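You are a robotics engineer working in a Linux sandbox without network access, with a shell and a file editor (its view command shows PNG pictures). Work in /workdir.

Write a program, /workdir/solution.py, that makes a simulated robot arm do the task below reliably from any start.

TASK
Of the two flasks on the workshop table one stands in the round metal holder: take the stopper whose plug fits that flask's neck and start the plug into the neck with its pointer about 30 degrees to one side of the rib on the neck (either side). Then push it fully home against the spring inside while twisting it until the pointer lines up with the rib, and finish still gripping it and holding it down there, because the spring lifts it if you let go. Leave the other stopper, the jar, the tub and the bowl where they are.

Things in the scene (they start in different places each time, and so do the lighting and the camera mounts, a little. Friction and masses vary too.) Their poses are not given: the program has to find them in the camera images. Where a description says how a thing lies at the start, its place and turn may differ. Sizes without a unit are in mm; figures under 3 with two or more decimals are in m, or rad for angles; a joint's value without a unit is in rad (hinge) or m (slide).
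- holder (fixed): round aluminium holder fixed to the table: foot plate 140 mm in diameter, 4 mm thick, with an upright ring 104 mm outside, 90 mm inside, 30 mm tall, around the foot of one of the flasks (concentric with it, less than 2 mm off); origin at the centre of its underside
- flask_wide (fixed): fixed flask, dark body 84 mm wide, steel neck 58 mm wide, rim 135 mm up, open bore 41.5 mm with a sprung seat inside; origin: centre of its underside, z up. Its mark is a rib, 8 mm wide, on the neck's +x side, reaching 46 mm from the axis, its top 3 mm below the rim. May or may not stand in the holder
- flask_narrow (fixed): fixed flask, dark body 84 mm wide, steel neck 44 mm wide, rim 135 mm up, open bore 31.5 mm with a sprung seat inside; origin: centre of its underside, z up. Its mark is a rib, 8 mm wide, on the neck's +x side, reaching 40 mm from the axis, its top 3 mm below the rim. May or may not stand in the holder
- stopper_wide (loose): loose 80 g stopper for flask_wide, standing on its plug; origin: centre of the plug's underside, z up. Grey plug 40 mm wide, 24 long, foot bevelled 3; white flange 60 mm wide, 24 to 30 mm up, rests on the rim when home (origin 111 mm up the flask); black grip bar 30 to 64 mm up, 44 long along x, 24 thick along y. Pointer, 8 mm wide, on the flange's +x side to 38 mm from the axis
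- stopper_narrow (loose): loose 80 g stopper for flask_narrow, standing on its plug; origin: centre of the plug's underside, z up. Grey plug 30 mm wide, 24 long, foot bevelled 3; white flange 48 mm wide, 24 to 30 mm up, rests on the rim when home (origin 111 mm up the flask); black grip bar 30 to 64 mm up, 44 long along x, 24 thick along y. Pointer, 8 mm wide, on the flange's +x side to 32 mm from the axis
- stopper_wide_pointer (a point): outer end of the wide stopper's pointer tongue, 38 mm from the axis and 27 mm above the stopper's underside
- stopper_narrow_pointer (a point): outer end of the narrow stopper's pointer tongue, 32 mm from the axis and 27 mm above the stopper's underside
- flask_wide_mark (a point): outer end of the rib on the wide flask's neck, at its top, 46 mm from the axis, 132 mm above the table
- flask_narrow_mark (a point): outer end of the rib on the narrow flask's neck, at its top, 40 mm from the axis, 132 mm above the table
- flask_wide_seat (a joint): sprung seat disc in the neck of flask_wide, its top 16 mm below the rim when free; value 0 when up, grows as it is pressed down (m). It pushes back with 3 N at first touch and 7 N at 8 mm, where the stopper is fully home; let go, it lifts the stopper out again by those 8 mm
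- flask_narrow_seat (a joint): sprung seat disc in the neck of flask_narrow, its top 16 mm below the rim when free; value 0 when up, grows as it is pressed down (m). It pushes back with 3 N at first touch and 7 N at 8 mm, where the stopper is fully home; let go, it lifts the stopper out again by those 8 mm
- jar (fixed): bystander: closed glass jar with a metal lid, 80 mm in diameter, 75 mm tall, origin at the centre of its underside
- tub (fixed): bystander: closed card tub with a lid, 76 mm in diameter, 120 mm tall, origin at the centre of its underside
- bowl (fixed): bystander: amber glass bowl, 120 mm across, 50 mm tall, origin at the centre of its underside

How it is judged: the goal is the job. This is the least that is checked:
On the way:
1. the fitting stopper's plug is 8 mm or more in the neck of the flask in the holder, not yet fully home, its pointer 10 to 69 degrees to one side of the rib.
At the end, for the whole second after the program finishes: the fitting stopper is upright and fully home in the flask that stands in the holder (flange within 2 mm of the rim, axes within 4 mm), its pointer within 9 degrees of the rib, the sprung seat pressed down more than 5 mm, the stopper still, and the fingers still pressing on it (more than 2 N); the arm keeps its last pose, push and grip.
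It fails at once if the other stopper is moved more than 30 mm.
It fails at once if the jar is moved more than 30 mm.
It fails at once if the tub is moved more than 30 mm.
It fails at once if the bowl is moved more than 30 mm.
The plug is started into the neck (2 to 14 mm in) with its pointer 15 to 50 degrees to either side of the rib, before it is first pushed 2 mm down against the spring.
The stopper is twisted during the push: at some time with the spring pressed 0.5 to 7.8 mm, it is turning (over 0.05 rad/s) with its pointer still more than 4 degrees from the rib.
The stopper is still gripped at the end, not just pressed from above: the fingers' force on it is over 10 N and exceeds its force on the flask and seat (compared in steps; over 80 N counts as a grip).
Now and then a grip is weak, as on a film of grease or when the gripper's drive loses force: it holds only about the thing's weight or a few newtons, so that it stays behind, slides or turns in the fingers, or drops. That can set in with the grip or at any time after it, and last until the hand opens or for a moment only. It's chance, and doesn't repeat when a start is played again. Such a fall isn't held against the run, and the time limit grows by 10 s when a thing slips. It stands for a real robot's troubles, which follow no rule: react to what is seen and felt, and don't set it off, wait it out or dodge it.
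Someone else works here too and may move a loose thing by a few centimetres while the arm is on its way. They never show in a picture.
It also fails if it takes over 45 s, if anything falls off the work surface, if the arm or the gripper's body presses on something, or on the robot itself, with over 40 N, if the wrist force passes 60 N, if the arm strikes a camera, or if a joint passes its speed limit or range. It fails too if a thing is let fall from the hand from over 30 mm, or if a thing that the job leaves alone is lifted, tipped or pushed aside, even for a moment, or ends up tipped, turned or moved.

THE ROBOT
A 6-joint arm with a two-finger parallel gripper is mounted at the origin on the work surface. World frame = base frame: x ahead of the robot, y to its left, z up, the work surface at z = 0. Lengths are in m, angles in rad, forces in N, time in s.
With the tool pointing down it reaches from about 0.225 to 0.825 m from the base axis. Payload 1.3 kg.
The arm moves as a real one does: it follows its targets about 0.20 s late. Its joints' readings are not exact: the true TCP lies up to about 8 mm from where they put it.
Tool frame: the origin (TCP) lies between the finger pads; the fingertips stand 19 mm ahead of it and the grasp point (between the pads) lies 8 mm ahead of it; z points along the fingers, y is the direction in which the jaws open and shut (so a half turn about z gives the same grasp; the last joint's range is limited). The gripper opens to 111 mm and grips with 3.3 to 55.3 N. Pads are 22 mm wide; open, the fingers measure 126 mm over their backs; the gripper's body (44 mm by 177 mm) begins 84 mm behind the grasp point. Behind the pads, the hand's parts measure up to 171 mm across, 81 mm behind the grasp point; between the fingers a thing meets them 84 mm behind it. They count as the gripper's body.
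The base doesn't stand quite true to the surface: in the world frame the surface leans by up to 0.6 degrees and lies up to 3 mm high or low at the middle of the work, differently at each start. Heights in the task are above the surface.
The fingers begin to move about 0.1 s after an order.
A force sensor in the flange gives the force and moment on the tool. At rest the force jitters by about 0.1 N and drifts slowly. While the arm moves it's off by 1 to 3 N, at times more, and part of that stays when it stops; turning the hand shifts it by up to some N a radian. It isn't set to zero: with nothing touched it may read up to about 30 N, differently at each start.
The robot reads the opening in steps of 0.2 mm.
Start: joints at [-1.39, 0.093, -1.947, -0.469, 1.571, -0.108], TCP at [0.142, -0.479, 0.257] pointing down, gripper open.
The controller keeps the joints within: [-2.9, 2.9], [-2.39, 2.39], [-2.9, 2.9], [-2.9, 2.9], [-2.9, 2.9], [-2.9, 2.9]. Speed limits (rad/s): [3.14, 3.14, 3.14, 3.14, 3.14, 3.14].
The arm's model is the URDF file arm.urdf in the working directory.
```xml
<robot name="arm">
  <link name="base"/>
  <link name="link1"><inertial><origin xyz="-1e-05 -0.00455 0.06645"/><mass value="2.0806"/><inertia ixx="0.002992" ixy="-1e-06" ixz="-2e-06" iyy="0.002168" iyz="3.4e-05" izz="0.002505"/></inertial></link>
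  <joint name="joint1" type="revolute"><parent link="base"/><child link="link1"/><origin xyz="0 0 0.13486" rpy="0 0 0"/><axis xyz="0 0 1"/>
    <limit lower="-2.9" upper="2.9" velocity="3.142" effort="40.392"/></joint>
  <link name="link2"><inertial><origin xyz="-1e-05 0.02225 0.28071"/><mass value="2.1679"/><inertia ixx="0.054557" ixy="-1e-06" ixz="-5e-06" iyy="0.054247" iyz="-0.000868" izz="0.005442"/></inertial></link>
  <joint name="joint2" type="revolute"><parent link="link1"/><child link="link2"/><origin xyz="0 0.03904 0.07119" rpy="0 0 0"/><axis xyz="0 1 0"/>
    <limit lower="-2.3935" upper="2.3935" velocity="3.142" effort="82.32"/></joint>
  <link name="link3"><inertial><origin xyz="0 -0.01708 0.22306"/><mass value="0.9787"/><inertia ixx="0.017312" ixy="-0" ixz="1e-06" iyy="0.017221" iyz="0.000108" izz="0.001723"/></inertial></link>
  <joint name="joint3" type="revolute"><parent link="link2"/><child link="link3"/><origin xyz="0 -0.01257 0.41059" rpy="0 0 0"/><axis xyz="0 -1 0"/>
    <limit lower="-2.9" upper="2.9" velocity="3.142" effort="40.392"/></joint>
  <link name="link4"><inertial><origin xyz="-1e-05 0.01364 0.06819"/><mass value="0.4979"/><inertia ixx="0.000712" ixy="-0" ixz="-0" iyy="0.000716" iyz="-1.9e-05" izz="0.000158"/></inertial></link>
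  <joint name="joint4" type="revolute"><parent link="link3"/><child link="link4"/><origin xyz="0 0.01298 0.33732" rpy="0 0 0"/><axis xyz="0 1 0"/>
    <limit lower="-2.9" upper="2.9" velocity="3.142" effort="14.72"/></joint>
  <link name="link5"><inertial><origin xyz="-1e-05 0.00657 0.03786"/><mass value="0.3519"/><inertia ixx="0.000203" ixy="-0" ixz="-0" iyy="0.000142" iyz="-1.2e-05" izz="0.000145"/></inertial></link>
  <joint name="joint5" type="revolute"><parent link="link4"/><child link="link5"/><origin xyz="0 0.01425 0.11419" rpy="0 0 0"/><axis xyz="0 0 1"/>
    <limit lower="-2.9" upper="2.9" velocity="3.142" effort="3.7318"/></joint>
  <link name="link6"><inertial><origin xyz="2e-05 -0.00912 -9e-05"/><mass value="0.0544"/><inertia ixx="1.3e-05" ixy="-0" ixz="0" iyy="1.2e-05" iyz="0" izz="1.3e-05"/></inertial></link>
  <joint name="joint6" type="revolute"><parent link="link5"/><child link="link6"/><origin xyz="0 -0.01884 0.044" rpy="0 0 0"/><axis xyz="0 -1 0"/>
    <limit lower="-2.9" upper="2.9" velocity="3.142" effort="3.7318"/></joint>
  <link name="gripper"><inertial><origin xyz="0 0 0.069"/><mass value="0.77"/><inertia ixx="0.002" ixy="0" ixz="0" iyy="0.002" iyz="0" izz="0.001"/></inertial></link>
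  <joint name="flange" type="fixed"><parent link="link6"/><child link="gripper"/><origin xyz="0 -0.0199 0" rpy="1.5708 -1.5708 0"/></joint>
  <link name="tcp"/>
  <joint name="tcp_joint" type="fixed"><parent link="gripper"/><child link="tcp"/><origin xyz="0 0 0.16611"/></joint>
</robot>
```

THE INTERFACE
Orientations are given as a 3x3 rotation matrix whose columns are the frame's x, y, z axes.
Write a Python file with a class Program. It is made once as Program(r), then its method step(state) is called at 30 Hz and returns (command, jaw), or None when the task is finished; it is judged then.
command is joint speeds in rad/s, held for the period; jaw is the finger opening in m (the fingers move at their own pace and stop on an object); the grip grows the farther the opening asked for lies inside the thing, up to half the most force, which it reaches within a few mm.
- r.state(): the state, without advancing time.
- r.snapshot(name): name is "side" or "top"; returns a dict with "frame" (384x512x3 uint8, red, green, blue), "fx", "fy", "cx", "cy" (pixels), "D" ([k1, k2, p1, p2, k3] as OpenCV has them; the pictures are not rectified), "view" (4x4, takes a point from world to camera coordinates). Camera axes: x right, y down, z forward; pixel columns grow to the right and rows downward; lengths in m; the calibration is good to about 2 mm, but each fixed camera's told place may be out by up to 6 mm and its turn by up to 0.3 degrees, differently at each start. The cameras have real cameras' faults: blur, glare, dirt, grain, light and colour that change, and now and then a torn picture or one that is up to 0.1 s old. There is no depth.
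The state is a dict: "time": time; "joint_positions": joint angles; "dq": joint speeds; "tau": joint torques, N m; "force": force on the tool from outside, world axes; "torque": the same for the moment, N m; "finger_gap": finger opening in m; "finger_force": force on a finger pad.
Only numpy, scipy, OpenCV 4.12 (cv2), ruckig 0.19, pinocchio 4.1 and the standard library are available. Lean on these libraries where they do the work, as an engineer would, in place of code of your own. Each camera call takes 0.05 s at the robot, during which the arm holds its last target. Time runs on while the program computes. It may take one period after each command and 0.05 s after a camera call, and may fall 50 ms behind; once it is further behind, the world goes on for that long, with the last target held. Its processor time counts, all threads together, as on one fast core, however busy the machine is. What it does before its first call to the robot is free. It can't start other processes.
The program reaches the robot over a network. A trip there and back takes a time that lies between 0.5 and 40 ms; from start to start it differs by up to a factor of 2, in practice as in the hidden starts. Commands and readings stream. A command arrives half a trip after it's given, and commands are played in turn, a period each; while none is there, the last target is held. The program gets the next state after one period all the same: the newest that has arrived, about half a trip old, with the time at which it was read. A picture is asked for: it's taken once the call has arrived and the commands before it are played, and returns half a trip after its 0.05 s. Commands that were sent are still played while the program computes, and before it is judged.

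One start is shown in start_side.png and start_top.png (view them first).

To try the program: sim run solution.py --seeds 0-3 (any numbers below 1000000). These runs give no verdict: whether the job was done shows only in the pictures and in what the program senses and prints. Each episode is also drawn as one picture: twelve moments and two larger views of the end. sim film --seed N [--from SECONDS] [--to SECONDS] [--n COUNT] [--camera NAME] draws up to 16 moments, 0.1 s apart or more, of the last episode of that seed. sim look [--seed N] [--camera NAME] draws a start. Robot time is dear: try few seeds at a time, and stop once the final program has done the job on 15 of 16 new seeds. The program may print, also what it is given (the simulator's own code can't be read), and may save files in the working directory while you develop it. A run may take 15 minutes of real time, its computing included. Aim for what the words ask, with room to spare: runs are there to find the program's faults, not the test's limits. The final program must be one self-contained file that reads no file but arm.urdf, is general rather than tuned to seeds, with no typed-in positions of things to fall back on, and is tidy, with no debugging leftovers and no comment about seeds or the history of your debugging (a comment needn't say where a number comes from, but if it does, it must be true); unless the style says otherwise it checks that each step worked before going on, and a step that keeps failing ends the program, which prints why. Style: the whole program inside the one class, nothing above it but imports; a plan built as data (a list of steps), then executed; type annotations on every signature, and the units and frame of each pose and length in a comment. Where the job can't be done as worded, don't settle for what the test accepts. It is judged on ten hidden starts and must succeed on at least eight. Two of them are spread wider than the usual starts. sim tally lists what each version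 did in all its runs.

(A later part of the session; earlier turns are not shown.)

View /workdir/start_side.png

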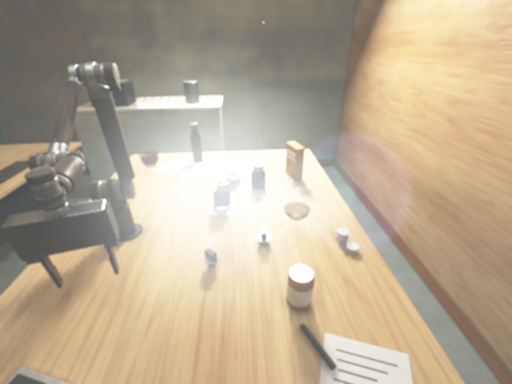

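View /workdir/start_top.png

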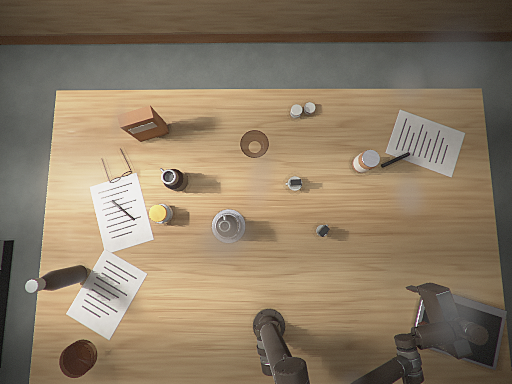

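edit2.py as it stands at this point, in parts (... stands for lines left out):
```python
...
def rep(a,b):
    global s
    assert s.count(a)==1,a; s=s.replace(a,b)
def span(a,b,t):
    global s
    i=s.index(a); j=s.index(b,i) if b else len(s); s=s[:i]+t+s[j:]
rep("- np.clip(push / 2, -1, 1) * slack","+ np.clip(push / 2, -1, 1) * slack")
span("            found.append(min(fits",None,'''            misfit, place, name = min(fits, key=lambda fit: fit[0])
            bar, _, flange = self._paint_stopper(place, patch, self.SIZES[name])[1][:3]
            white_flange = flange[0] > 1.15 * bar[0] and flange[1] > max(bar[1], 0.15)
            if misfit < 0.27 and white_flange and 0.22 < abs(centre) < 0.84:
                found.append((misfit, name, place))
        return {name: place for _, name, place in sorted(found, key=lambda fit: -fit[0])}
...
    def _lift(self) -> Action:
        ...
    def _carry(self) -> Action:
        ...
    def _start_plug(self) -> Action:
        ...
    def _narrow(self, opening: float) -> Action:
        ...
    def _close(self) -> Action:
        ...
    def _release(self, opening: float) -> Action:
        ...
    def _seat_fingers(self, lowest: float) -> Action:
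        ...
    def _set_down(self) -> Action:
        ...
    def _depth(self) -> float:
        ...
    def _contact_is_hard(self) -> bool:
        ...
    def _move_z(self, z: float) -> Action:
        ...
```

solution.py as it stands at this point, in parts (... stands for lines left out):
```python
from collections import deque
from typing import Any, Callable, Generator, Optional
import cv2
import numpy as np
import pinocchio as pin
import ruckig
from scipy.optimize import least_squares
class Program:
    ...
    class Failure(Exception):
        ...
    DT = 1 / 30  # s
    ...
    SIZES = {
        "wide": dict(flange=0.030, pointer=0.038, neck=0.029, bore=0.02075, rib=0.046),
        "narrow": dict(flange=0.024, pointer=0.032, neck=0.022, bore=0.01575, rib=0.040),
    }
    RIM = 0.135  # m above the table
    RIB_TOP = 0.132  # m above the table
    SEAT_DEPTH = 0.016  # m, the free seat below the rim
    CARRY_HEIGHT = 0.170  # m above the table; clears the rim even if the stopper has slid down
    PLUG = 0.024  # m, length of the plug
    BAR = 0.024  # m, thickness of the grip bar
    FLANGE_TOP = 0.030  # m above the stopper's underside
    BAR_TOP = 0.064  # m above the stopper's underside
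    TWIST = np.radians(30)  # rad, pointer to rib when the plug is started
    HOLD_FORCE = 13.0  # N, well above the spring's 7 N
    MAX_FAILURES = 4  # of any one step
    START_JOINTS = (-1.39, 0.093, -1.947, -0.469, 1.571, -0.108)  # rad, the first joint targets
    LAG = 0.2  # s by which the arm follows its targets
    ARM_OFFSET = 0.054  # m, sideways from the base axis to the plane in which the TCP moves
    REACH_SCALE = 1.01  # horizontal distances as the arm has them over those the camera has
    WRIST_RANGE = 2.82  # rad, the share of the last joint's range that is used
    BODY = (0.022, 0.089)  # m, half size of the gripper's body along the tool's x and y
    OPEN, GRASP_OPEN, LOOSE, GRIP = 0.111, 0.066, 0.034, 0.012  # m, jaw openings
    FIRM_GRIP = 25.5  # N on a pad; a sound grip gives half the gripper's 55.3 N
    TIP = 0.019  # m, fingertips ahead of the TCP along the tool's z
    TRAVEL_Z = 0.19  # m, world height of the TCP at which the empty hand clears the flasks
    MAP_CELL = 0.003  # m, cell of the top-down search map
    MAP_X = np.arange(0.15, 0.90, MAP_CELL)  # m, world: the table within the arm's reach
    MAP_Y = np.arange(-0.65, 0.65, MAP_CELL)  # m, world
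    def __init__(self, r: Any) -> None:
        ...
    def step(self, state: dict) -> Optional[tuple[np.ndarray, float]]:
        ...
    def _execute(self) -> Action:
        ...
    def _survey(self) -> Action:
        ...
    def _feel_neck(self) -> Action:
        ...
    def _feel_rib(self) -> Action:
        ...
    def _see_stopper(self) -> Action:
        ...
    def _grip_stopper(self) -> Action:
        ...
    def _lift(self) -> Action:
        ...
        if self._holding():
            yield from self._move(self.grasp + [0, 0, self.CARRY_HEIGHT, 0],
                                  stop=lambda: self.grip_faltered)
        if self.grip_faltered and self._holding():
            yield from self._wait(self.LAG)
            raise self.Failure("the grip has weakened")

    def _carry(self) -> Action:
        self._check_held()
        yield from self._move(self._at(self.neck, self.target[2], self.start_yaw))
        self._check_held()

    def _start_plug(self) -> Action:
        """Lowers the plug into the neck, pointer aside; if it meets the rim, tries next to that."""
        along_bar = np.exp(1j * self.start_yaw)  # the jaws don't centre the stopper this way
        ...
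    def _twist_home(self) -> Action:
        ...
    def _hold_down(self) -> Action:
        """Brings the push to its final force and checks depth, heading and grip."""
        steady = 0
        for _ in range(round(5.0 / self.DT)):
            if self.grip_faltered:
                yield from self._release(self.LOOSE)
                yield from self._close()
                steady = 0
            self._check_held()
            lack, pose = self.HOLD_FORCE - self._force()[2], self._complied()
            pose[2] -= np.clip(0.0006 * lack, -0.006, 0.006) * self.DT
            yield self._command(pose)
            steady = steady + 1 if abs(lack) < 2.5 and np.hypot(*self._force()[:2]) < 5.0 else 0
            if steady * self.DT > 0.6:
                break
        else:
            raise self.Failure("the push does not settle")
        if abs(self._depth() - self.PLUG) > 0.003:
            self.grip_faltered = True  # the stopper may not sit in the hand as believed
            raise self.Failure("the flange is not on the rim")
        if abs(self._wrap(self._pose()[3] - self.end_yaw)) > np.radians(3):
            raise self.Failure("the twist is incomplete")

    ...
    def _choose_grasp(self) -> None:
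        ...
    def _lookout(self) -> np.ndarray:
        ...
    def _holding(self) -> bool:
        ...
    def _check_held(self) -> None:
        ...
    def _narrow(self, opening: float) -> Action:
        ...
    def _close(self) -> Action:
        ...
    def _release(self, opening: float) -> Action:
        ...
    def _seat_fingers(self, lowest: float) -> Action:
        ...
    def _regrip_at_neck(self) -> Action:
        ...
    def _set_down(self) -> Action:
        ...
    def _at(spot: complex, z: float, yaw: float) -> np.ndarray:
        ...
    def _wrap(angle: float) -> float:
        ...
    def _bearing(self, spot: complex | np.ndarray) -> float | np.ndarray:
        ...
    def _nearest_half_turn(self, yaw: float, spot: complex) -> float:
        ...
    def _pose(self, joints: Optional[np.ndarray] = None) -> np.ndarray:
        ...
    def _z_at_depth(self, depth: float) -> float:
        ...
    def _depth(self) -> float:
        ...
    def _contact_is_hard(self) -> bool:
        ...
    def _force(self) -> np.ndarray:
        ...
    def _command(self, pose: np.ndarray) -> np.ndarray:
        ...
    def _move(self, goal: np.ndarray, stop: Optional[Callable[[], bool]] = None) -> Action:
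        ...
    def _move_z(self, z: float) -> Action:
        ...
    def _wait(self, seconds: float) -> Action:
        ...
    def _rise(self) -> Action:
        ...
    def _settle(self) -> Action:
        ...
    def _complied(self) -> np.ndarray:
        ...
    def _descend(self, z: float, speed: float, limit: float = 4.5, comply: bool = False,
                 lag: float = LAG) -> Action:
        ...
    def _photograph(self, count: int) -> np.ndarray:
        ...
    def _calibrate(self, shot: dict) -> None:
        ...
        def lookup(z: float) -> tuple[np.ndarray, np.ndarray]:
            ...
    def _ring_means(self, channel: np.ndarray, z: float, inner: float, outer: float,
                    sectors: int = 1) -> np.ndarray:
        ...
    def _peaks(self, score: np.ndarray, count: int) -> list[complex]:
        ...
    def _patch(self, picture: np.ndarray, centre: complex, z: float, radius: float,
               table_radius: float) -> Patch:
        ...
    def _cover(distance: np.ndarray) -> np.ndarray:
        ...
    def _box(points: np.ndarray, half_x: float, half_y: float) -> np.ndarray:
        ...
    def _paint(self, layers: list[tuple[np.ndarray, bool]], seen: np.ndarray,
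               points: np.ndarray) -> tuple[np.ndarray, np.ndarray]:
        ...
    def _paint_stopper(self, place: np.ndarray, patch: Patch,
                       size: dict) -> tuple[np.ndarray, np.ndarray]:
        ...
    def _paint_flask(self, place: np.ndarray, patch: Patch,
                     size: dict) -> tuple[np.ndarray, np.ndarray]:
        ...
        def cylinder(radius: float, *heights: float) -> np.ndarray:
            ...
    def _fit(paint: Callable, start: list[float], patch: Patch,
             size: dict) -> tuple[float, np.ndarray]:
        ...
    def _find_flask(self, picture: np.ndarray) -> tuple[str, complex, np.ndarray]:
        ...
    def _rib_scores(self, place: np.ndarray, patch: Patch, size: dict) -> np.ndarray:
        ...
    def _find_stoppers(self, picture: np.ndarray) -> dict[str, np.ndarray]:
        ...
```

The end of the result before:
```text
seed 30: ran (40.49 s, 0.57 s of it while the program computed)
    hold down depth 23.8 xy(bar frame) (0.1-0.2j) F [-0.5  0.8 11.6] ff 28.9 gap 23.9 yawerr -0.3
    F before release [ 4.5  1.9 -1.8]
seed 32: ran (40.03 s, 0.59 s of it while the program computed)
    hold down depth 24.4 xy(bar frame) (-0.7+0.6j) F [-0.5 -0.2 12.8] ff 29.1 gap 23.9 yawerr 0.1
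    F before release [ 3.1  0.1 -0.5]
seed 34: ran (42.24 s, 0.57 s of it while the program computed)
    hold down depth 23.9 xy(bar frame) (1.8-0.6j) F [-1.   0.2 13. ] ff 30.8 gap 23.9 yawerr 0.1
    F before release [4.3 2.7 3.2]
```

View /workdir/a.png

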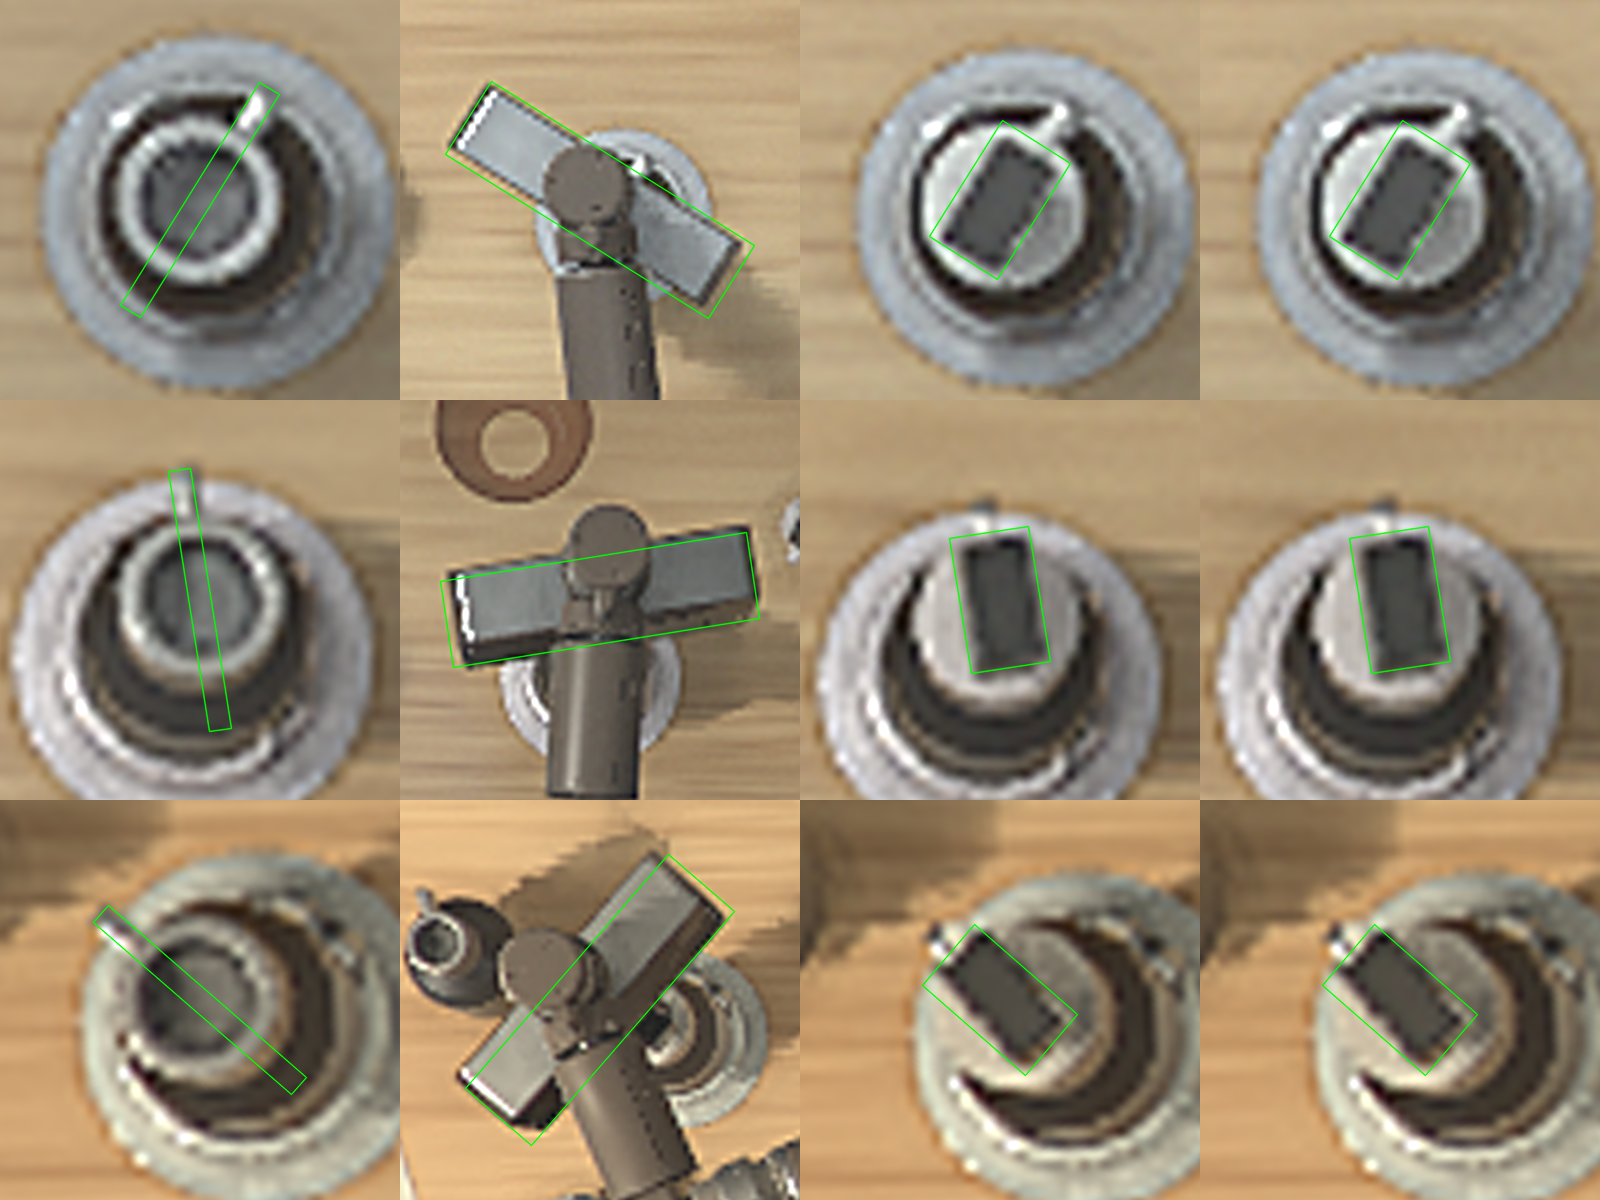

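```bash
cd /workdir; cat > edit5.py <<'E'
exec(open('edit2.py').read().split('rep("- np.clip')[0])
rep('''            if self.grip_faltered:
                yield from self._release(self.LOOSE)''','''            bar_askew = self.state["finger_gap"] > self.BAR + 0.0015
            if self.grip_faltered or bar_askew:
                yield from self._release(self.LOOSE)''')
rep('''    def _carry(self) -> Action:
''','''    def _carry(self) -> Action:
        """Takes the stopper over the neck, provided it came up with the hand and stays in it."""
''')
open('solution.py','w').write(s)
E
python3 edit5.py; sed -n 1,470p solution.py; awk 'length>100' solution.py
```

```text
from collections import deque
from typing import Any, Callable, Generator, Optional

import cv2
import numpy as np
import pinocchio as pin
import ruckig
from scipy.optimize import least_squares


class Program:
    """Fits the matching stopper into the flask in the holder, twists it home and holds it.

    Units: m, rad, s, N. Everything is in the world (base) frame unless a comment says
    otherwise. A "pose" is [x, y, z, yaw] of the TCP with the tool pointing down, yaw being
    the heading of the tool's x axis. A horizontal point or vector is a complex x + iy.
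    """

    class Failure(Exception):
        """A step's check did not pass."""

    # A running action yields joint speeds (rad/s) once per period and may return a result.
    Action = Generator[np.ndarray, None, Any]
    # Pixels of the top picture: where each ray meets z = 0 (m, world), its horizontal
    # travel per m of height, and its [brightness, blueness] relative to the table.
    Patch = tuple[np.ndarray, np.ndarray, np.ndarray]

    DT = 1 / 30  # s
    # Radii and reaches from the axis of the stopper or flask, m.
    SIZES = {
        "wide": dict(flange=0.030, pointer=0.038, neck=0.029, bore=0.02075, rib=0.046),
        "narrow": dict(flange=0.024, pointer=0.032, neck=0.022, bore=0.01575, rib=0.040),
    }
    RIM = 0.135  # m above the table
    RIB_TOP = 0.132  # m above the table
    SEAT_DEPTH = 0.016  # m, the free seat below the rim
    CARRY_HEIGHT = 0.170  # m above the table; clears the rim even if the stopper has slid down
    PLUG = 0.024  # m, length of the plug
    BAR = 0.024  # m, thickness of the grip bar
    FLANGE_TOP = 0.030  # m above the stopper's underside
    BAR_TOP = 0.064  # m above the stopper's underside
    TWIST = np.radians(30)  # rad, pointer to rib when the plug is started
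    HOLD_FORCE = 13.0  # N, well above the spring's 7 N
    MAX_FAILURES = 4  # of any one step

    START_JOINTS = (-1.39, 0.093, -1.947, -0.469, 1.571, -0.108)  # rad, the first joint targets
    LAG = 0.2  # s by which the arm follows its targets
    ARM_OFFSET = 0.054  # m, sideways from the base axis to the plane in which the TCP moves
    REACH_SCALE = 1.01  # horizontal distances as the arm has them over those the camera has
    WRIST_RANGE = 2.82  # rad, the share of the last joint's range that is used
    BODY = (0.022, 0.089)  # m, half size of the gripper's body along the tool's x and y
    OPEN, GRASP_OPEN, LOOSE, GRIP = 0.111, 0.066, 0.034, 0.012  # m, jaw openings
    FIRM_GRIP = 25.5  # N on a pad; a sound grip gives half the gripper's 55.3 N
    TIP = 0.019  # m, fingertips ahead of the TCP along the tool's z
    TRAVEL_Z = 0.19  # m, world height of the TCP at which the empty hand clears the flasks
    MAP_CELL = 0.003  # m, cell of the top-down search map
    MAP_X = np.arange(0.15, 0.90, MAP_CELL)  # m, world: the table within the arm's reach
    MAP_Y = np.arange(-0.65, 0.65, MAP_CELL)  # m, world

    def __init__(self, r: Any) -> None:
        cv2.setNumThreads(1)
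        self.r = r
        self.model = pin.buildModelFromUrdf("arm.urdf")
        self.data = self.model.createData()
        self.tcp = self.model.getFrameId("tcp")
        self.q = np.array(self.START_JOINTS)  # joint targets, rad
        self.target = self._pose(self.q)  # commanded pose
        self.jaw = self.OPEN  # commanded opening, m
        self.state: dict = {}
        self.forces: deque = deque(maxlen=6)  # latest wrist forces, N, world axes
        self.force_zero = np.zeros(3)  # N, world axes
        self.free_z = 0.0  # m, world height of the TCP when a descent last felt nothing
        self.grip_faltered = False  # whether the pads' force has sagged since the jaws shut
        self.camera: dict = {}

        self.size = ""  # key into SIZES of the flask in the holder
        self.neck_seen = 0j  # neck's axis as the camera has it, m, world
        self.neck = 0j  # neck's axis as the arm has it, m, world
        self.felt_at: list[float] = []  # world headings (rad) at which pads touched the neck
        self.rib_scores = np.zeros(360)  # evidence for the rib at each degree of world heading
        self.rib = 0.0  # world heading of the rib, rad
        self.table_z = 0.0  # table's height as the arm has it, m, world
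        self.stopper: Optional[np.ndarray] = None  # seen [x, y, pointer heading], m, rad, world
        self.grasp = np.zeros(4)  # pose in which the stopper is taken from the table
        self.standoff = 0.0  # m, fingertips above the stopper's flange in the grip
        self.start_yaw = self.end_yaw = 0.0  # tool's world yaw before and after the twist, rad

        # A step whose check fails sends the program back to the step named in "retry".
        self.plan = [
            dict(name="survey", action=self._survey, retry="survey"),
            dict(name="feel neck", action=self._feel_neck, retry="feel neck"),
            dict(name="feel rib", action=self._feel_rib, retry="feel neck"),
            dict(name="see stopper", action=self._see_stopper, retry="see stopper"),
            dict(name="grip stopper", action=self._grip_stopper, retry="see stopper"),
            dict(name="lift", action=self._lift, retry="lift"),
            dict(name="carry", action=self._carry, retry="see stopper"),
            dict(name="start plug", action=self._start_plug, retry="see stopper"),
            dict(name="twist home", action=self._twist_home, retry="start plug"),
            dict(name="hold down", action=self._hold_down, retry="start plug"),
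        ]
        self.run = self._execute()

    def step(self, state: dict) -> Optional[tuple[np.ndarray, float]]:
        self.state = state
        self.forces.append(np.array(state["force"]))
        self.grip_faltered = self.grip_faltered or state["finger_force"] < self.FIRM_GRIP
        speeds = next(self.run, None)
        return None if speeds is None else (speeds, self.jaw)

    def _execute(self) -> Action:
        """Runs the plan until it is done or one step has failed too often."""
        names = [entry["name"] for entry in self.plan]
        failures = [0] * len(self.plan)
        index = 0
        while index < len(self.plan):
            try:
                yield from self.plan[index]["action"]()
                index += 1
            except self.Failure as failure:
                failures[index] += 1
                print(f"{self.state['time']:.1f} s: '{names[index]}' failed: {failure}")
                if failures[index] == self.MAX_FAILURES:
                    print(f"Giving up: '{names[index]}' keeps failing.")
                    return
                index = names.index(self.plan[index]["retry"])
        print(f"Done: the {self.size} stopper is {1000 * self._depth():.1f} mm in, turned to the "
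              f"rib, pushed with {self._force()[2]:.0f} N and gripped with "
              f"{self.state['finger_force']:.0f} N.")

    # ------------------------------------------------------------------- steps

    def _survey(self) -> Action:
        """Finds the flask in the holder and its stopper while the arm is out of the way."""
        yield from self._wait(self.DT)
        picture = self._photograph(10)
        self.size, self.neck_seen, self.rib_scores = self._find_flask(picture)
        self.stopper = self._find_stoppers(picture).get(self.size)
        if self.stopper is None:
            raise self.Failure(f"no upright {self.size} stopper is to be seen")

    def _feel_neck(self) -> Action:
        """Finds the neck's axis in the arm's own terms by closing the jaws on it twice."""
        best = int(np.argmax(self.rib_scores))
        self.rib = self._wrap(np.radians(best))
        self.rib_scores[np.arange(best - 20, best + 21) % 360] = -np.inf  # a retry takes the next
        if self.felt_at and all(abs(self._wrap(at - self.rib)) > 0.75 for at in self.felt_at):
            return  # felt already, and not where this rib would have been in the way
        self.felt_at = []
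        radius = self.SIZES[self.size]["neck"]
        middle = self._nearest_half_turn(self.rib, self.neck_seen)
        yaws = sorted((middle - self.TWIST, middle + self.TWIST),
                      key=lambda yaw: abs(yaw - self.target[3]))
        centre, normals, offsets, headings = self.neck_seen * self.REACH_SCALE, [], [], []
        yield from self._rise()
        self.jaw = 2 * radius + 0.042
        yield from self._move(self._at(centre, self.TRAVEL_Z, yaws[0]))
        yield from self._move(self._at(centre, self.RIM + self.TIP + 0.016, yaws[0]))
        yield from self._settle()
        if (yield from self._descend(self.RIM + 0.005, 0.035)):
            raise self.Failure("a finger came down on the flask")
        for yaw in yaws:
            yield from self._move(self._at(centre, self.target[2], yaw))
            yield from self._settle()
            normal = 1j * np.exp(1j * yaw)  # the jaws' line of travel
            push = 0.0  # N along it
            while abs(push) < 3.5 and self.state["finger_gap"] > 2 * radius + 0.0012:
                if self.jaw < 2 * radius - 0.015:
                    raise self.Failure("the neck is wider than it looked")
                self.jaw -= 0.035 * self.DT
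                yield from self._wait(self.DT)
                push = (complex(*self._force()[:2]) / normal).real
            slack = max(self.state["finger_gap"] / 2 - radius, 0.0)  # m
            normals.append([normal.real, normal.imag])
            offsets.append((complex(*self._pose()[:2]) / normal).real
                           + np.clip(push / 2, -1, 1) * slack)
            centre += normal * (offsets[-1] - (centre / normal).real)
            headings.append(np.angle(-push * normal))
            self.jaw = 2 * radius + 0.034
            yield from self._wait(0.2)
        self.neck = complex(*np.linalg.solve(normals, offsets))
        if abs(self.neck - self.neck_seen * self.REACH_SCALE) > 0.022:
            raise self.Failure("the neck is not felt where it was seen")
        self.felt_at = headings

    def _feel_rib(self) -> Action:
        """Touches the rib's top, which confirms its heading and gives the table's height."""
        spot = self.neck + (self.SIZES[self.size]["neck"] + 0.017) * np.exp(1j * self.rib)
        yaw = self._nearest_half_turn(self.rib, self.neck)
        touch_z = self.RIB_TOP + self.TIP  # m, TCP above the table
        yield from self._move_z(touch_z + 0.028)
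        self.jaw = 0.0
        yield from self._move(self._at(spot, touch_z + 0.019, yaw))
        yield from self._settle()
        if not (yield from self._descend(touch_z - 0.015, 0.02)):
            raise self.Failure("the rib is not felt where it was seen")
        self.table_z = self._pose()[2] - touch_z

    def _see_stopper(self) -> Action:
        """Locates the stopper, last of all from close by, in case it has been moved."""
        if self._holding():
            yield from self._set_down()
            yield from self._release(self.GRASP_OPEN)
        yield from self._rise()
        self.jaw = self.GRASP_OPEN
        for _ in range(4):
            self._choose_grasp()
            yield from self._move(self._lookout())
            yield from self._wait(self.LAG)
            seen = self._find_stoppers(self._photograph(6)).get(self.size)
            unmoved = seen is not None and np.linalg.norm(seen[:2] - self.stopper[:2]) < 0.012
            if seen is None:
                yield from self._move(self._pose(np.array(self.START_JOINTS)))
                yield from self._wait(self.LAG)
                seen = self._find_stoppers(self._photograph(8)).get(self.size)
            if seen is None:
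                raise self.Failure(f"no upright {self.size} stopper is to be seen")
            self.stopper = seen
            if unmoved:
                self._choose_grasp()
                return
        raise self.Failure("the stopper is never seen twice in the same place")

    def _grip_stopper(self) -> Action:
        """Takes the grip bar, with the fingertips on the flange if there is room for the hand."""
        floor = self.table_z + self.TIP  # m, world height of the TCP with the tips on the table
        yield from self._move(np.r_[self.grasp[:2], self.target[2], self.grasp[3]])
        yield from self._move_z(floor + self.BAR_TOP + 0.009)
        yield from self._settle()
        if (yield from self._descend(self.grasp[2] + (0.0 if self.standoff else 0.011), 0.03)):
            if self._pose()[2] > floor + self.BAR_TOP - 0.014:
                raise self.Failure("the hand met something on its way down")
            self.grasp[2] = self._pose()[2] + 0.003
            self.standoff = self.grasp[2] - floor - self.FLANGE_TOP
            yield from self._move(self.grasp)
        if self.standoff:
            yield from self._close()
        elif not (yield from self._seat_fingers(self.grasp[2] - 0.013)):
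            yield from self._release(self.GRASP_OPEN)
            raise self.Failure("the fingertips did not meet the flange")
        if not self._holding():
            yield from self._release(self.GRASP_OPEN)
            raise self.Failure("the jaws did not close on the grip bar")

    def _lift(self) -> Action:
        """Lifts the stopper above the rim; if the grip has weakened, first grips it afresh."""
        if self.grip_faltered and self._holding():
            yield from self._set_down()
            if self.standoff:
                yield from self._release(self.LOOSE)
                yield from self._move(self.grasp)
                yield from self._settle()
                yield from self._close()
            else:
                yield from self._seat_fingers(self.grasp[2] - 0.013)
        if self._holding():
            yield from self._move(self.grasp + [0, 0, self.CARRY_HEIGHT, 0],
                                  stop=lambda: self.grip_faltered)
        if self.grip_faltered and self._holding():
            yield from self._wait(self.LAG)
            raise self.Failure("the grip has weakened")

    def _carry(self) -> Action:
        """Takes the stopper over the neck, provided it came up with the hand and stays in it."""
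        self._check_held()
        yield from self._move(self._at(self.neck, self.target[2], self.start_yaw))
        self._check_held()

    def _start_plug(self) -> Action:
        """Lowers the plug into the neck, pointer aside; if it meets the rim, tries next to that."""
        along_bar = np.exp(1j * self.start_yaw)  # the jaws don't centre the stopper this way
        for shift in (0.0, 0.005, -0.005, 0.010, -0.010, 0.015, -0.015):  # m
            self._check_held()
            yield from self._move_z(max(self.target[2], self._z_at_depth(-0.008)))
            yield from self._move(
                self._at(self.neck + shift * along_bar, self.target[2], self.start_yaw))
            yield from self._settle()
            # A stopper that has slid in the fingers touches early, so all of the way is felt.
            early = yield from self._descend(self._z_at_depth(-0.005), 0.03, limit=3.0, lag=0.0)
            blocked = early or (yield from self._descend(
                self._z_at_depth(0.012), 0.015, 3.0 if self.grip_faltered else 7.0, comply=True))
            on_rim = blocked and abs(self._depth() - 0.001) < 0.004 and self._contact_is_hard()
            if shift == 0.0 and (complex(*self._force()[:2]) / along_bar).real < 0:
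                along_bar = -along_bar  # the bevel pushes towards the bore
            if self.grip_faltered or (not on_rim and (blocked or self.standoff)):
                yield from self._regrip_at_neck()
            if self._depth() > 0.008:
                return
        raise self.Failure("the plug does not go into the neck")

    def _twist_home(self) -> Action:
        """Pushes the stopper down, turning it towards the rib as the spring gives way."""
        twisting = False
        for _ in range(round(6.0 / self.DT)):
            push, pose = self._force()[2], self._complied()
            twisting = twisting or push > 7.0 or self._depth() > self.SEAT_DEPTH - 0.002
            if push < self.HOLD_FORCE - 2.0:
                pose[2] -= 0.006 * self.DT
            if twisting:
                pose[3] += np.clip(self.end_yaw - pose[3], -0.36 * self.DT, 0.36 * self.DT)
            yield self._command(pose)
            if abs(pose[3] - self.end_yaw) < 1e-6 and push >= self.HOLD_FORCE - 2.0:
                return
        raise self.Failure("the stopper meets no firm stop")

    def _hold_down(self) -> Action:
        """Brings the push to its final force and checks depth, heading and grip."""
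        steady = 0
        for _ in range(round(5.0 / self.DT)):
            bar_askew = self.state["finger_gap"] > self.BAR + 0.0015
            if self.grip_faltered or bar_askew:
                yield from self._release(self.LOOSE)
                yield from self._close()
                steady = 0
            self._check_held()
            lack, pose = self.HOLD_FORCE - self._force()[2], self._complied()
            pose[2] -= np.clip(0.0006 * lack, -0.006, 0.006) * self.DT
            yield self._command(pose)
            steady = steady + 1 if abs(lack) < 2.5 and np.hypot(*self._force()[:2]) < 5.0 else 0
            if steady * self.DT > 0.6:
                break
        else:
            raise self.Failure("the push does not settle")
        if abs(self._depth() - self.PLUG) > 0.003:
            self.grip_faltered = True  # the stopper may not sit in the hand as believed
            raise self.Failure("the flange is not on the rim")
        if abs(self._wrap(self._pose()[3] - self.end_yaw)) > np.radians(3):
            raise self.Failure("the twist is incomplete")

    # ---------------------------------------------------------------- grasping

    def _choose_grasp(self) -> None:
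        """Sets the grasp and the side to twist from, so that the wrist stays within its range."""
        spot = self.neck + (complex(*self.stopper[:2]) - self.neck_seen) * self.REACH_SCALE
        options = []
        for flip in (0.0, np.pi):
            for side in (-self.TWIST, self.TWIST):
                # The closing jaws turn the stopper by what little the wrist may lack.
                wanted = self._wrap(self.stopper[2] + flip - self._bearing(spot))
                take = np.clip(wanted, -self.WRIST_RANGE, self.WRIST_RANGE)
                end = self._wrap(self.rib + flip - self._bearing(self.neck))
                if max(abs(end), abs(end + side)) < self.WRIST_RANGE:
                    cost = 100 * abs(wanted - take) + abs(end + side - take) + 0.5 * abs(take)
                    options.append((cost, take, end, side))
        _, take, end, side = min(options)
        yaw = take + self._bearing(spot)
        self.end_yaw = end + self._bearing(self.neck)
        self.start_yaw = self.end_yaw + side
        # Beside the flask the bar is taken higher up, so that the hand's body clears the rim.
        near_flask = self._box((self.neck - spot) * np.exp(-1j * yaw), *self.BODY) < 0.055
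        self.standoff = 0.018 if near_flask else 0.0
        self.grasp = self._at(spot, self.table_z + self.FLANGE_TOP + self.standoff + self.TIP, yaw)

    def _lookout(self) -> np.ndarray:
        """A pose close to the grasp from which the hand doesn't hide the stopper."""
        spot, yaw, eye = complex(*self.grasp[:2]), self.grasp[3], self.camera["eye"]
        z = self.table_z + self.RIM + self.TIP + 0.015  # m, world: fingertips above the flasks
        sight = (complex(*eye[:2]) - spot) / eye[2]  # line of sight's travel per m of height
        places = spot + np.outer(np.arange(0.04, 0.22, 0.02),
                                 np.exp(1j * np.radians(np.arange(0, 360, 15)))).ravel()
        body = self._box((spot + sight * (z + 0.11) - places) * np.exp(-1j * yaw), *self.BODY)
        clearances = [body]  # m from the line of sight; wrist and forearm follow
        for height, behind, half_length in ((0.20, 0.06, 0.10), (0.30, 0.28, 0.16)):  # m, from TCP
            point = spot + sight * (z + height) - places
            point = point * np.exp(-1j * self._bearing(places)) + behind
            clearances.append(self._box(point, half_length, 0.05))
        usable = ((np.abs(np.abs(places) - 0.52) < 0.24)
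                  & (np.abs(yaw - self._bearing(places)) <= self.WRIST_RANGE))
        cost = (np.abs(places - spot) + ~usable
                + 10 * np.maximum(0.065 - np.min(clearances, axis=0), 0))
        return self._at(places[np.argmin(cost)], z, yaw)

    def _holding(self) -> bool:
        """Whether the jaws are shut on something as thick as the grip bar."""
        return self.jaw == self.GRIP and abs(self.state["finger_gap"] - self.BAR) < 0.003

    def _check_held(self) -> None:
        if not self._holding():
            raise self.Failure("the stopper has left the hand")

    def _narrow(self, opening: float) -> Action:
        """Brings the jaws gently in to an opening (m)."""
        while self.jaw > opening:
            self.jaw = max(self.jaw - 0.09 * self.DT, opening)
            yield from self._wait(self.DT)

    def _close(self) -> Action:
        """Shuts the jaws until they stand still; shuts them anew if the pads press too lightly."""
        for attempt in range(self.MAX_FAILURES):
            if attempt:
                yield from self._release(self.LOOSE)
            yield from self._narrow(self.GRIP)
            gap = np.inf
            while gap - self.state["finger_gap"] > 0.0003:
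                gap = self.state["finger_gap"]
                yield from self._wait(0.13)
            self.grip_faltered = self.state["finger_force"] < self.FIRM_GRIP
            if not (self.grip_faltered and self._holding()):
                return

    def _release(self, opening: float) -> Action:
        """Opens the jaws to this width (m)."""
        self.jaw = opening
        yield from self._wait(0.35)

    def _seat_fingers(self, lowest: float) -> Action:
        """Slides the loose jaws down the bar of a supported stopper and grips it there.

        The TCP goes no lower than the given world height (m). Returns whether the fingertips
        met the flange. Resting on it, they push the stopper without relying on friction.
        """
        if self.jaw < self.LOOSE:
            yield from self._release(self.LOOSE)
        else:
            yield from self._narrow(self.LOOSE)
        touched = yield from self._descend(lowest, 0.018, limit=3.5)
        yield from self._close()
        return touched

    def _regrip_at_neck(self) -> Action:
        """Grips the stopper afresh where it rests on the seat or the rim."""
        self.standoff = 0.0
        if not self._holding():  # it has dropped out of the fingers, into the neck below
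            self.jaw = self.GRASP_OPEN
            yield from self._move_z(self.target[2] + 0.006)
            yield from self._wait(0.4)
            yield from self._descend(self._z_at_depth(-0.004), 0.03)
        yield from self._seat_fingers(self._z_at_depth(self.SEAT_DEPTH + 0.0005))
        self._check_held()

    def _set_down(self) -> Action:
        """Stands the held stopper where it was taken from, without letting go."""
        if np.linalg.norm(self.target[:2] - self.grasp[:2]) > 0.01:
            yield from self._move_z(self.grasp[2] + self.CARRY_HEIGHT)
            yield from self._move(self.grasp + [0, 0, self.CARRY_HEIGHT, 0])
        if self.target[2] > self.grasp[2] + 0.035:
            yield from self._move_z(self.grasp[2] + 0.035)
            yield from self._settle()
        yield from self._descend(self.grasp[2] - self.standoff - 0.013, 0.025, limit=3.5)

    # ------------------------------------------------------------------ motion

    @staticmethod
    def _at(spot: complex, z: float, yaw: float) -> np.ndarray:
        """The pose at a horizontal spot and height (m, world) and a yaw (rad)."""
        return np.array([spot.real, spot.imag, z, yaw])

    @staticmethod
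    def _wrap(angle: float) -> float:
        return (angle + np.pi) % (2 * np.pi) - np.pi

    def _bearing(self, spot: complex | np.ndarray) -> float | np.ndarray:
        """The tool's yaw (rad) over a spot (m, world) with the last joint at zero."""
        return np.angle(spot) - np.arcsin(self.ARM_OFFSET / np.maximum(np.abs(spot), 0.2))

    def _nearest_half_turn(self, yaw: float, spot: complex) -> float:
        """Of a yaw (rad) and its opposite, the one easier on the wrist over a spot (m, world)."""
        return self._bearing(spot) + self._wrap(2 * (yaw - self._bearing(spot))) / 2

    def _pose(self, joints: Optional[np.ndarray] = None) -> np.ndarray:
        """The pose at these joint angles (rad), by default the ones read last."""
        joints = np.array(self.state["joint_positions"]) if joints is None else joints
        pin.framesForwardKinematics(self.model, self.data, joints)
        tool = self.data.oMf[self.tcp]
        return np.r_[tool.translation, np.arctan2(tool.rotation[1, 0], tool.rotation[0, 0])]

    def _z_at_depth(self, depth: float) -> float:
        """World height (m) of the TCP with the held plug's foot this far (m) below the rim."""
        return self.table_z + self.RIM - depth + self.FLANGE_TOP + self.standoff + self.TIP

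    def _depth(self) -> float:
        ramps = [20 * axis * part for part in shaded + [free] for axis in (points.real, points.imag)]
            fits.append((np.sum(self._paint_flask(place, mouth, size)[0] ** 2), misfit, name, place))
```

```bash
cd /workdir; cat > edit6.py <<'E'
exec(open('edit2.py').read().split('rep("- np.clip')[0])
rep("% 360] = -np.inf  # a retry takes the next","% 360] *= 0.2  # a retry favours the next")
rep("for part in shaded + [free] for axis","for part in shaded + [free]\n                 for axis")
rep("            fits.append((np.sum(self._paint_flask(place, mouth, size)[0] ** 2), misfit, name, place))","            mouth_cost = np.sum(self._paint_flask(place, mouth, size)[0] ** 2)\n            fits.append((mouth_cost, misfit, name, place))")
open('solution.py','w').write(s)
E
python3 edit6.py; sim run solution.py --seeds 1000-1015 > final.log; grep -v -e printed: -e drawn final.log | sed 's/(forces smoothed.*limit)//'; grep drawn final.log | head -3
```

```text
seed 1000: ran (30.85 s, 0.6 s of it while the program computed)
  peaks : {'wrist_N': 17.59, 'joint_speed': 0.73}; upsets: ['stopper_wide was moved 30 mm at 2.3 s']
    Done: the narrow stopper is 24.2 mm in, turned to the rib, pushed with 12 N and gripped with 29 N.
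seed 1001: ran (29.74 s, 0.59 s of it while the program computed)
  peaks : {'wrist_N': 17.09, 'joint_speed': 0.53}; upsets: ['stopper_wide was moved 31 mm at 15.1 s']
    Done: the narrow stopper is 23.8 mm in, turned to the rib, pushed with 11 N and gripped with 29 N.
seed 1002: ran (31.39 s, 0.57 s of it while the program computed)
  peaks : {'wrist_N': 19.45, 'joint_speed': 0.53}
    Done: the wide stopper is 24.0 mm in, turned to the rib, pushed with 13 N and gripped with 31 N.
seed 1003: ran (30.25 s, 0.64 s of it while the program computed)
  peaks : {'wrist_N': 16.64, 'joint_speed': 0.7}; upsets: ['stopper_wide was moved 34 mm at 12.8 s']
    Done: the narrow stopper is 23.7 mm in, turned to the rib, pushed with 12 N and gripped with 29 N.
seed 1004: ran (31.52 s, 0.84 s of it while the program computed)
  peaks : {'wrist_N': 16.7, 'joint_speed': 0.71}; upsets: ['stopper_wide was moved 32 mm at 2.1 s']
    Done: the wide stopper is 24.1 mm in, turned to the rib, pushed with 12 N and gripped with 30 N.
seed 1005: ran (29.14 s, 0.6 s of it while the program computed)
  peaks : {'wrist_N': 16.87, 'joint_speed': 0.53}
    Done: the wide stopper is 24.0 mm in, turned to the rib, pushed with 11 N and gripped with 29 N.
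seed 1006: ran (28.8 s, 0.62 s of it while the program computed)
  peaks : {'wrist_N': 14.3, 'joint_speed': 0.54}; upsets: ['stopper_wide was moved 27 mm at 12.9 s']
    Done: the narrow stopper is 24.1 mm in, turned to the rib, pushed with 15 N and gripped with 31 N.
seed 1007: ran (30.5 s, 0.82 s of it while the program computed)
  peaks : {'wrist_N': 17.07, 'joint_speed': 0.77}; upsets: ['stopper_wide was moved 19 mm at 2.1 s']
    Done: the wide stopper is 24.1 mm in, turned to the rib, pushed with 12 N and gripped with 30 N.
seed 1008: ran (29.14 s, 0.68 s of it while the program computed)
  peaks : {'wrist_N': 14.99, 'joint_speed': 0.73}; upsets: ['stopper_wide was moved 19 mm at 2.0 s']
    Done: the wide stopper is 24.2 mm in, turned to the rib, pushed with 15 N and gripped with 30 N.
seed 1009: ran (32.81 s, 0.76 s of it while the program computed)
  peaks : {'wrist_N': 18.02, 'joint_speed': 0.66}; upsets: ['stopper_wide was moved 32 mm at 10.4 s']
    Done: the wide stopper is 23.8 mm in, turned to the rib, pushed with 15 N and gripped with 30 N.
seed 1010: ran (32.62 s, 0.57 s of it while the program computed)
  peaks : {'wrist_N': 15.41, 'joint_speed': 0.54}
    Done: the wide stopper is 23.7 mm in, turned to the rib, pushed with 13 N and gripped with 29 N.
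seed 1011: ran (31.72 s, 0.7 s of it while the program computed)
  peaks : {'wrist_N': 16.38, 'joint_speed': 0.62}; upsets: ['stopper_wide was moved 32 mm at 13.3 s']
    Done: the wide stopper is 24.2 mm in, turned to the rib, pushed with 13 N and gripped with 31 N.
seed 1012: ran (29.81 s, 0.56 s of it while the program computed)
  peaks : {'wrist_N': 14.72, 'joint_speed': 0.54}
    Done: the wide stopper is 24.1 mm in, turned to the rib, pushed with 13 N and gripped with 31 N.
seed 1013: ran (29.84 s, 0.53 s of it while the program computed)
  peaks : {'wrist_N': 16.79, 'joint_speed': 0.63}; upsets: ['stopper_wide was moved 30 mm at 12.6 s']
    Done: the narrow stopper is 23.6 mm in, turned to the rib, pushed with 12 N and gripped with 30 N.
seed 1014: ran (31.86 s, 0.54 s of it while the program computed)
  peaks : {'wrist_N': 15.69, 'joint_speed': 0.73}
    Done: the wide stopper is 24.0 mm in, turned to the rib, pushed with 13 N and gripped with 30 N.
seed 1015: ran (30.97 s, 0.58 s of it while the program computed)
  peaks : {'wrist_N': 14.64, 'joint_speed': 0.53}; upsets: ['stopper_wide was moved 29 mm at 13.3 s']
    Done: the narrow stopper is 23.8 mm in, turned to the rib, pushed with 12 N and gripped with 32 N.
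16 run
seed 1000 drawn, picture: /workdir/pics/film_82_1000.png
seed 1001 drawn, picture: /workdir/pics/film_82_1001.png
seed 1002 drawn, picture: /workdir/pics/film_82_1002.png
```

```bash
cd /workdir; python3 -c "
import cv2,numpy as np
A=[cv2.resize(cv2.imread(f'pics/film_82_{s}.png')[805:1025,780:1020],None,fx=2,fy=2,interpolation=cv2.INTER_CUBIC) for s in range(1000,1016)]
cv2.imwrite('a.png',np.vstack([np.hstack(A[i*4:i*4+4]) for i in range(4)]))"; sim tally; grep -niE 'dbg|seed|pickle|open\(' solution.py
```

View /workdir/a.png

```text
version 1, cap.py: 24 runs, on seeds 0-23; peak wrist force 2 N, highest fall 0 mm
version 2, exp.py: 2 runs, on seeds 4-5; peak wrist force 19 N, highest fall 0 mm
version 3, dev.py: 4 runs, on seeds 0-3; peak wrist force 34 N, highest fall 1 mm
version 4, dev.py: 22 runs, on seeds 1-22; peak wrist force 23 N, highest fall 0 mm
version 5, dev.py: 4 runs, on seeds 2,4-6; peak wrist force 20 N, highest fall 148 mm
version 6, dev.py: 1 runs, on seeds 5; peak wrist force 16 N, highest fall 7 mm
version 7, dev.py: 6 runs, on seeds 9,30-34; peak wrist force 20 N, highest fall 3 mm
version 8, dev.py: 3 runs, on seeds 30,32,34; peak wrist force 20 N, highest fall 1 mm
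version 9, solution.py as it stands: 16 runs, on seeds 1000-1015; peak wrist force 19 N, highest fall 0 mm
```

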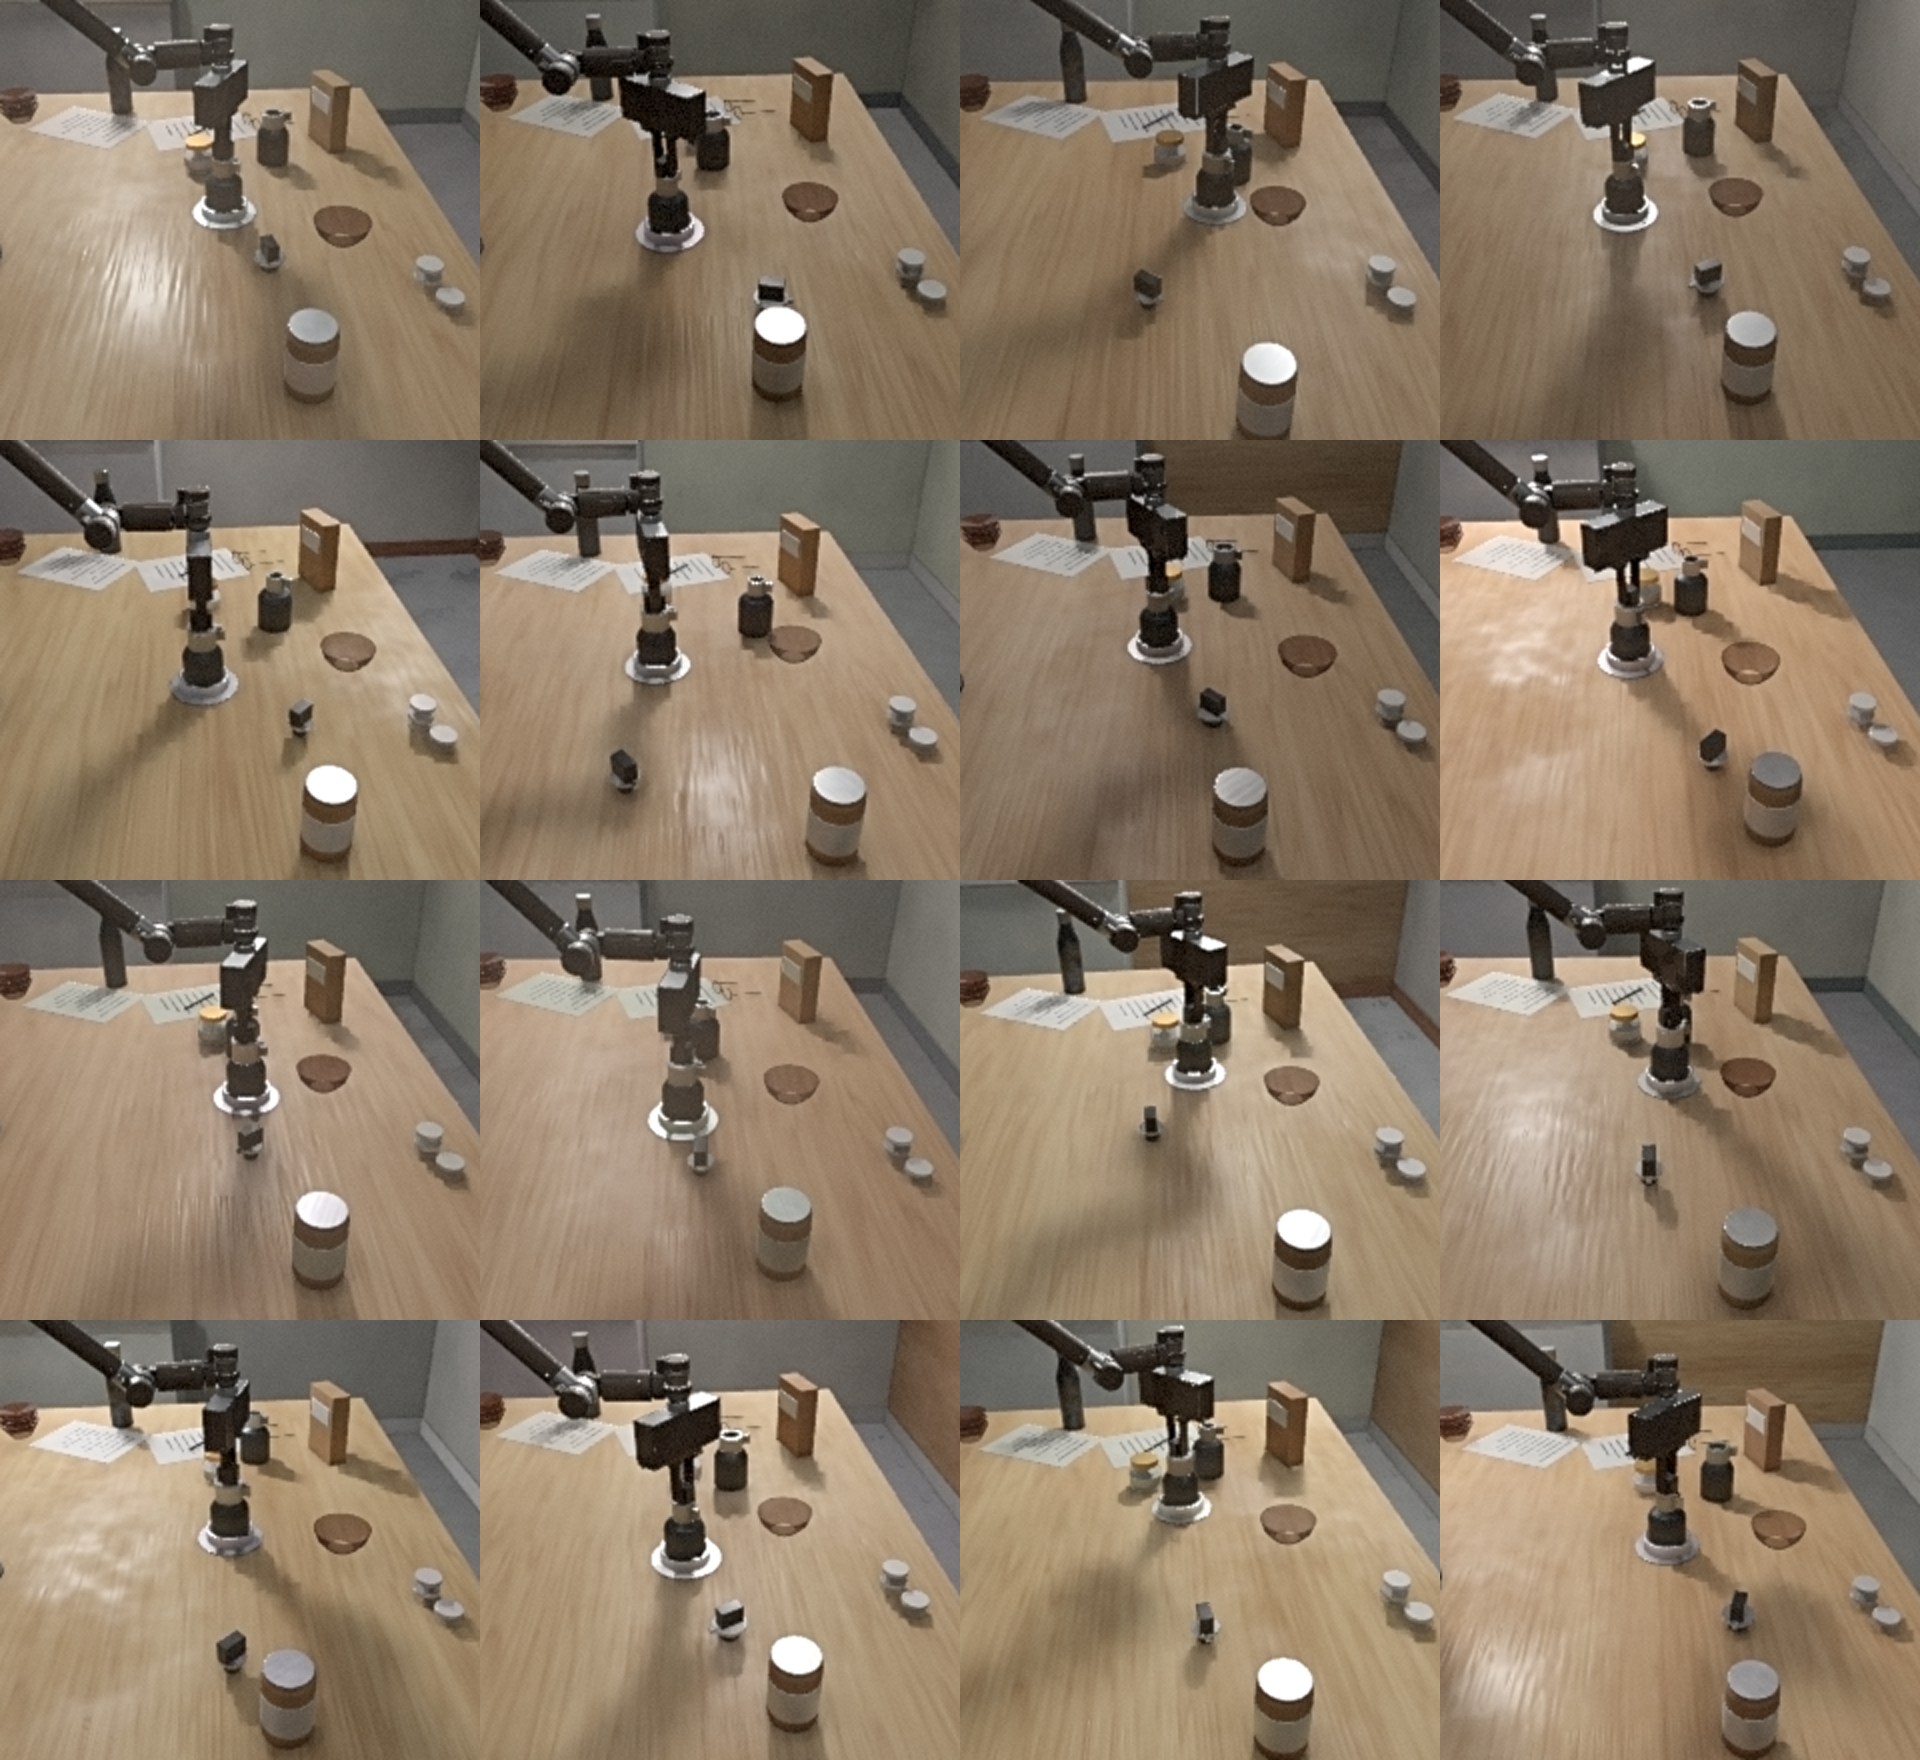

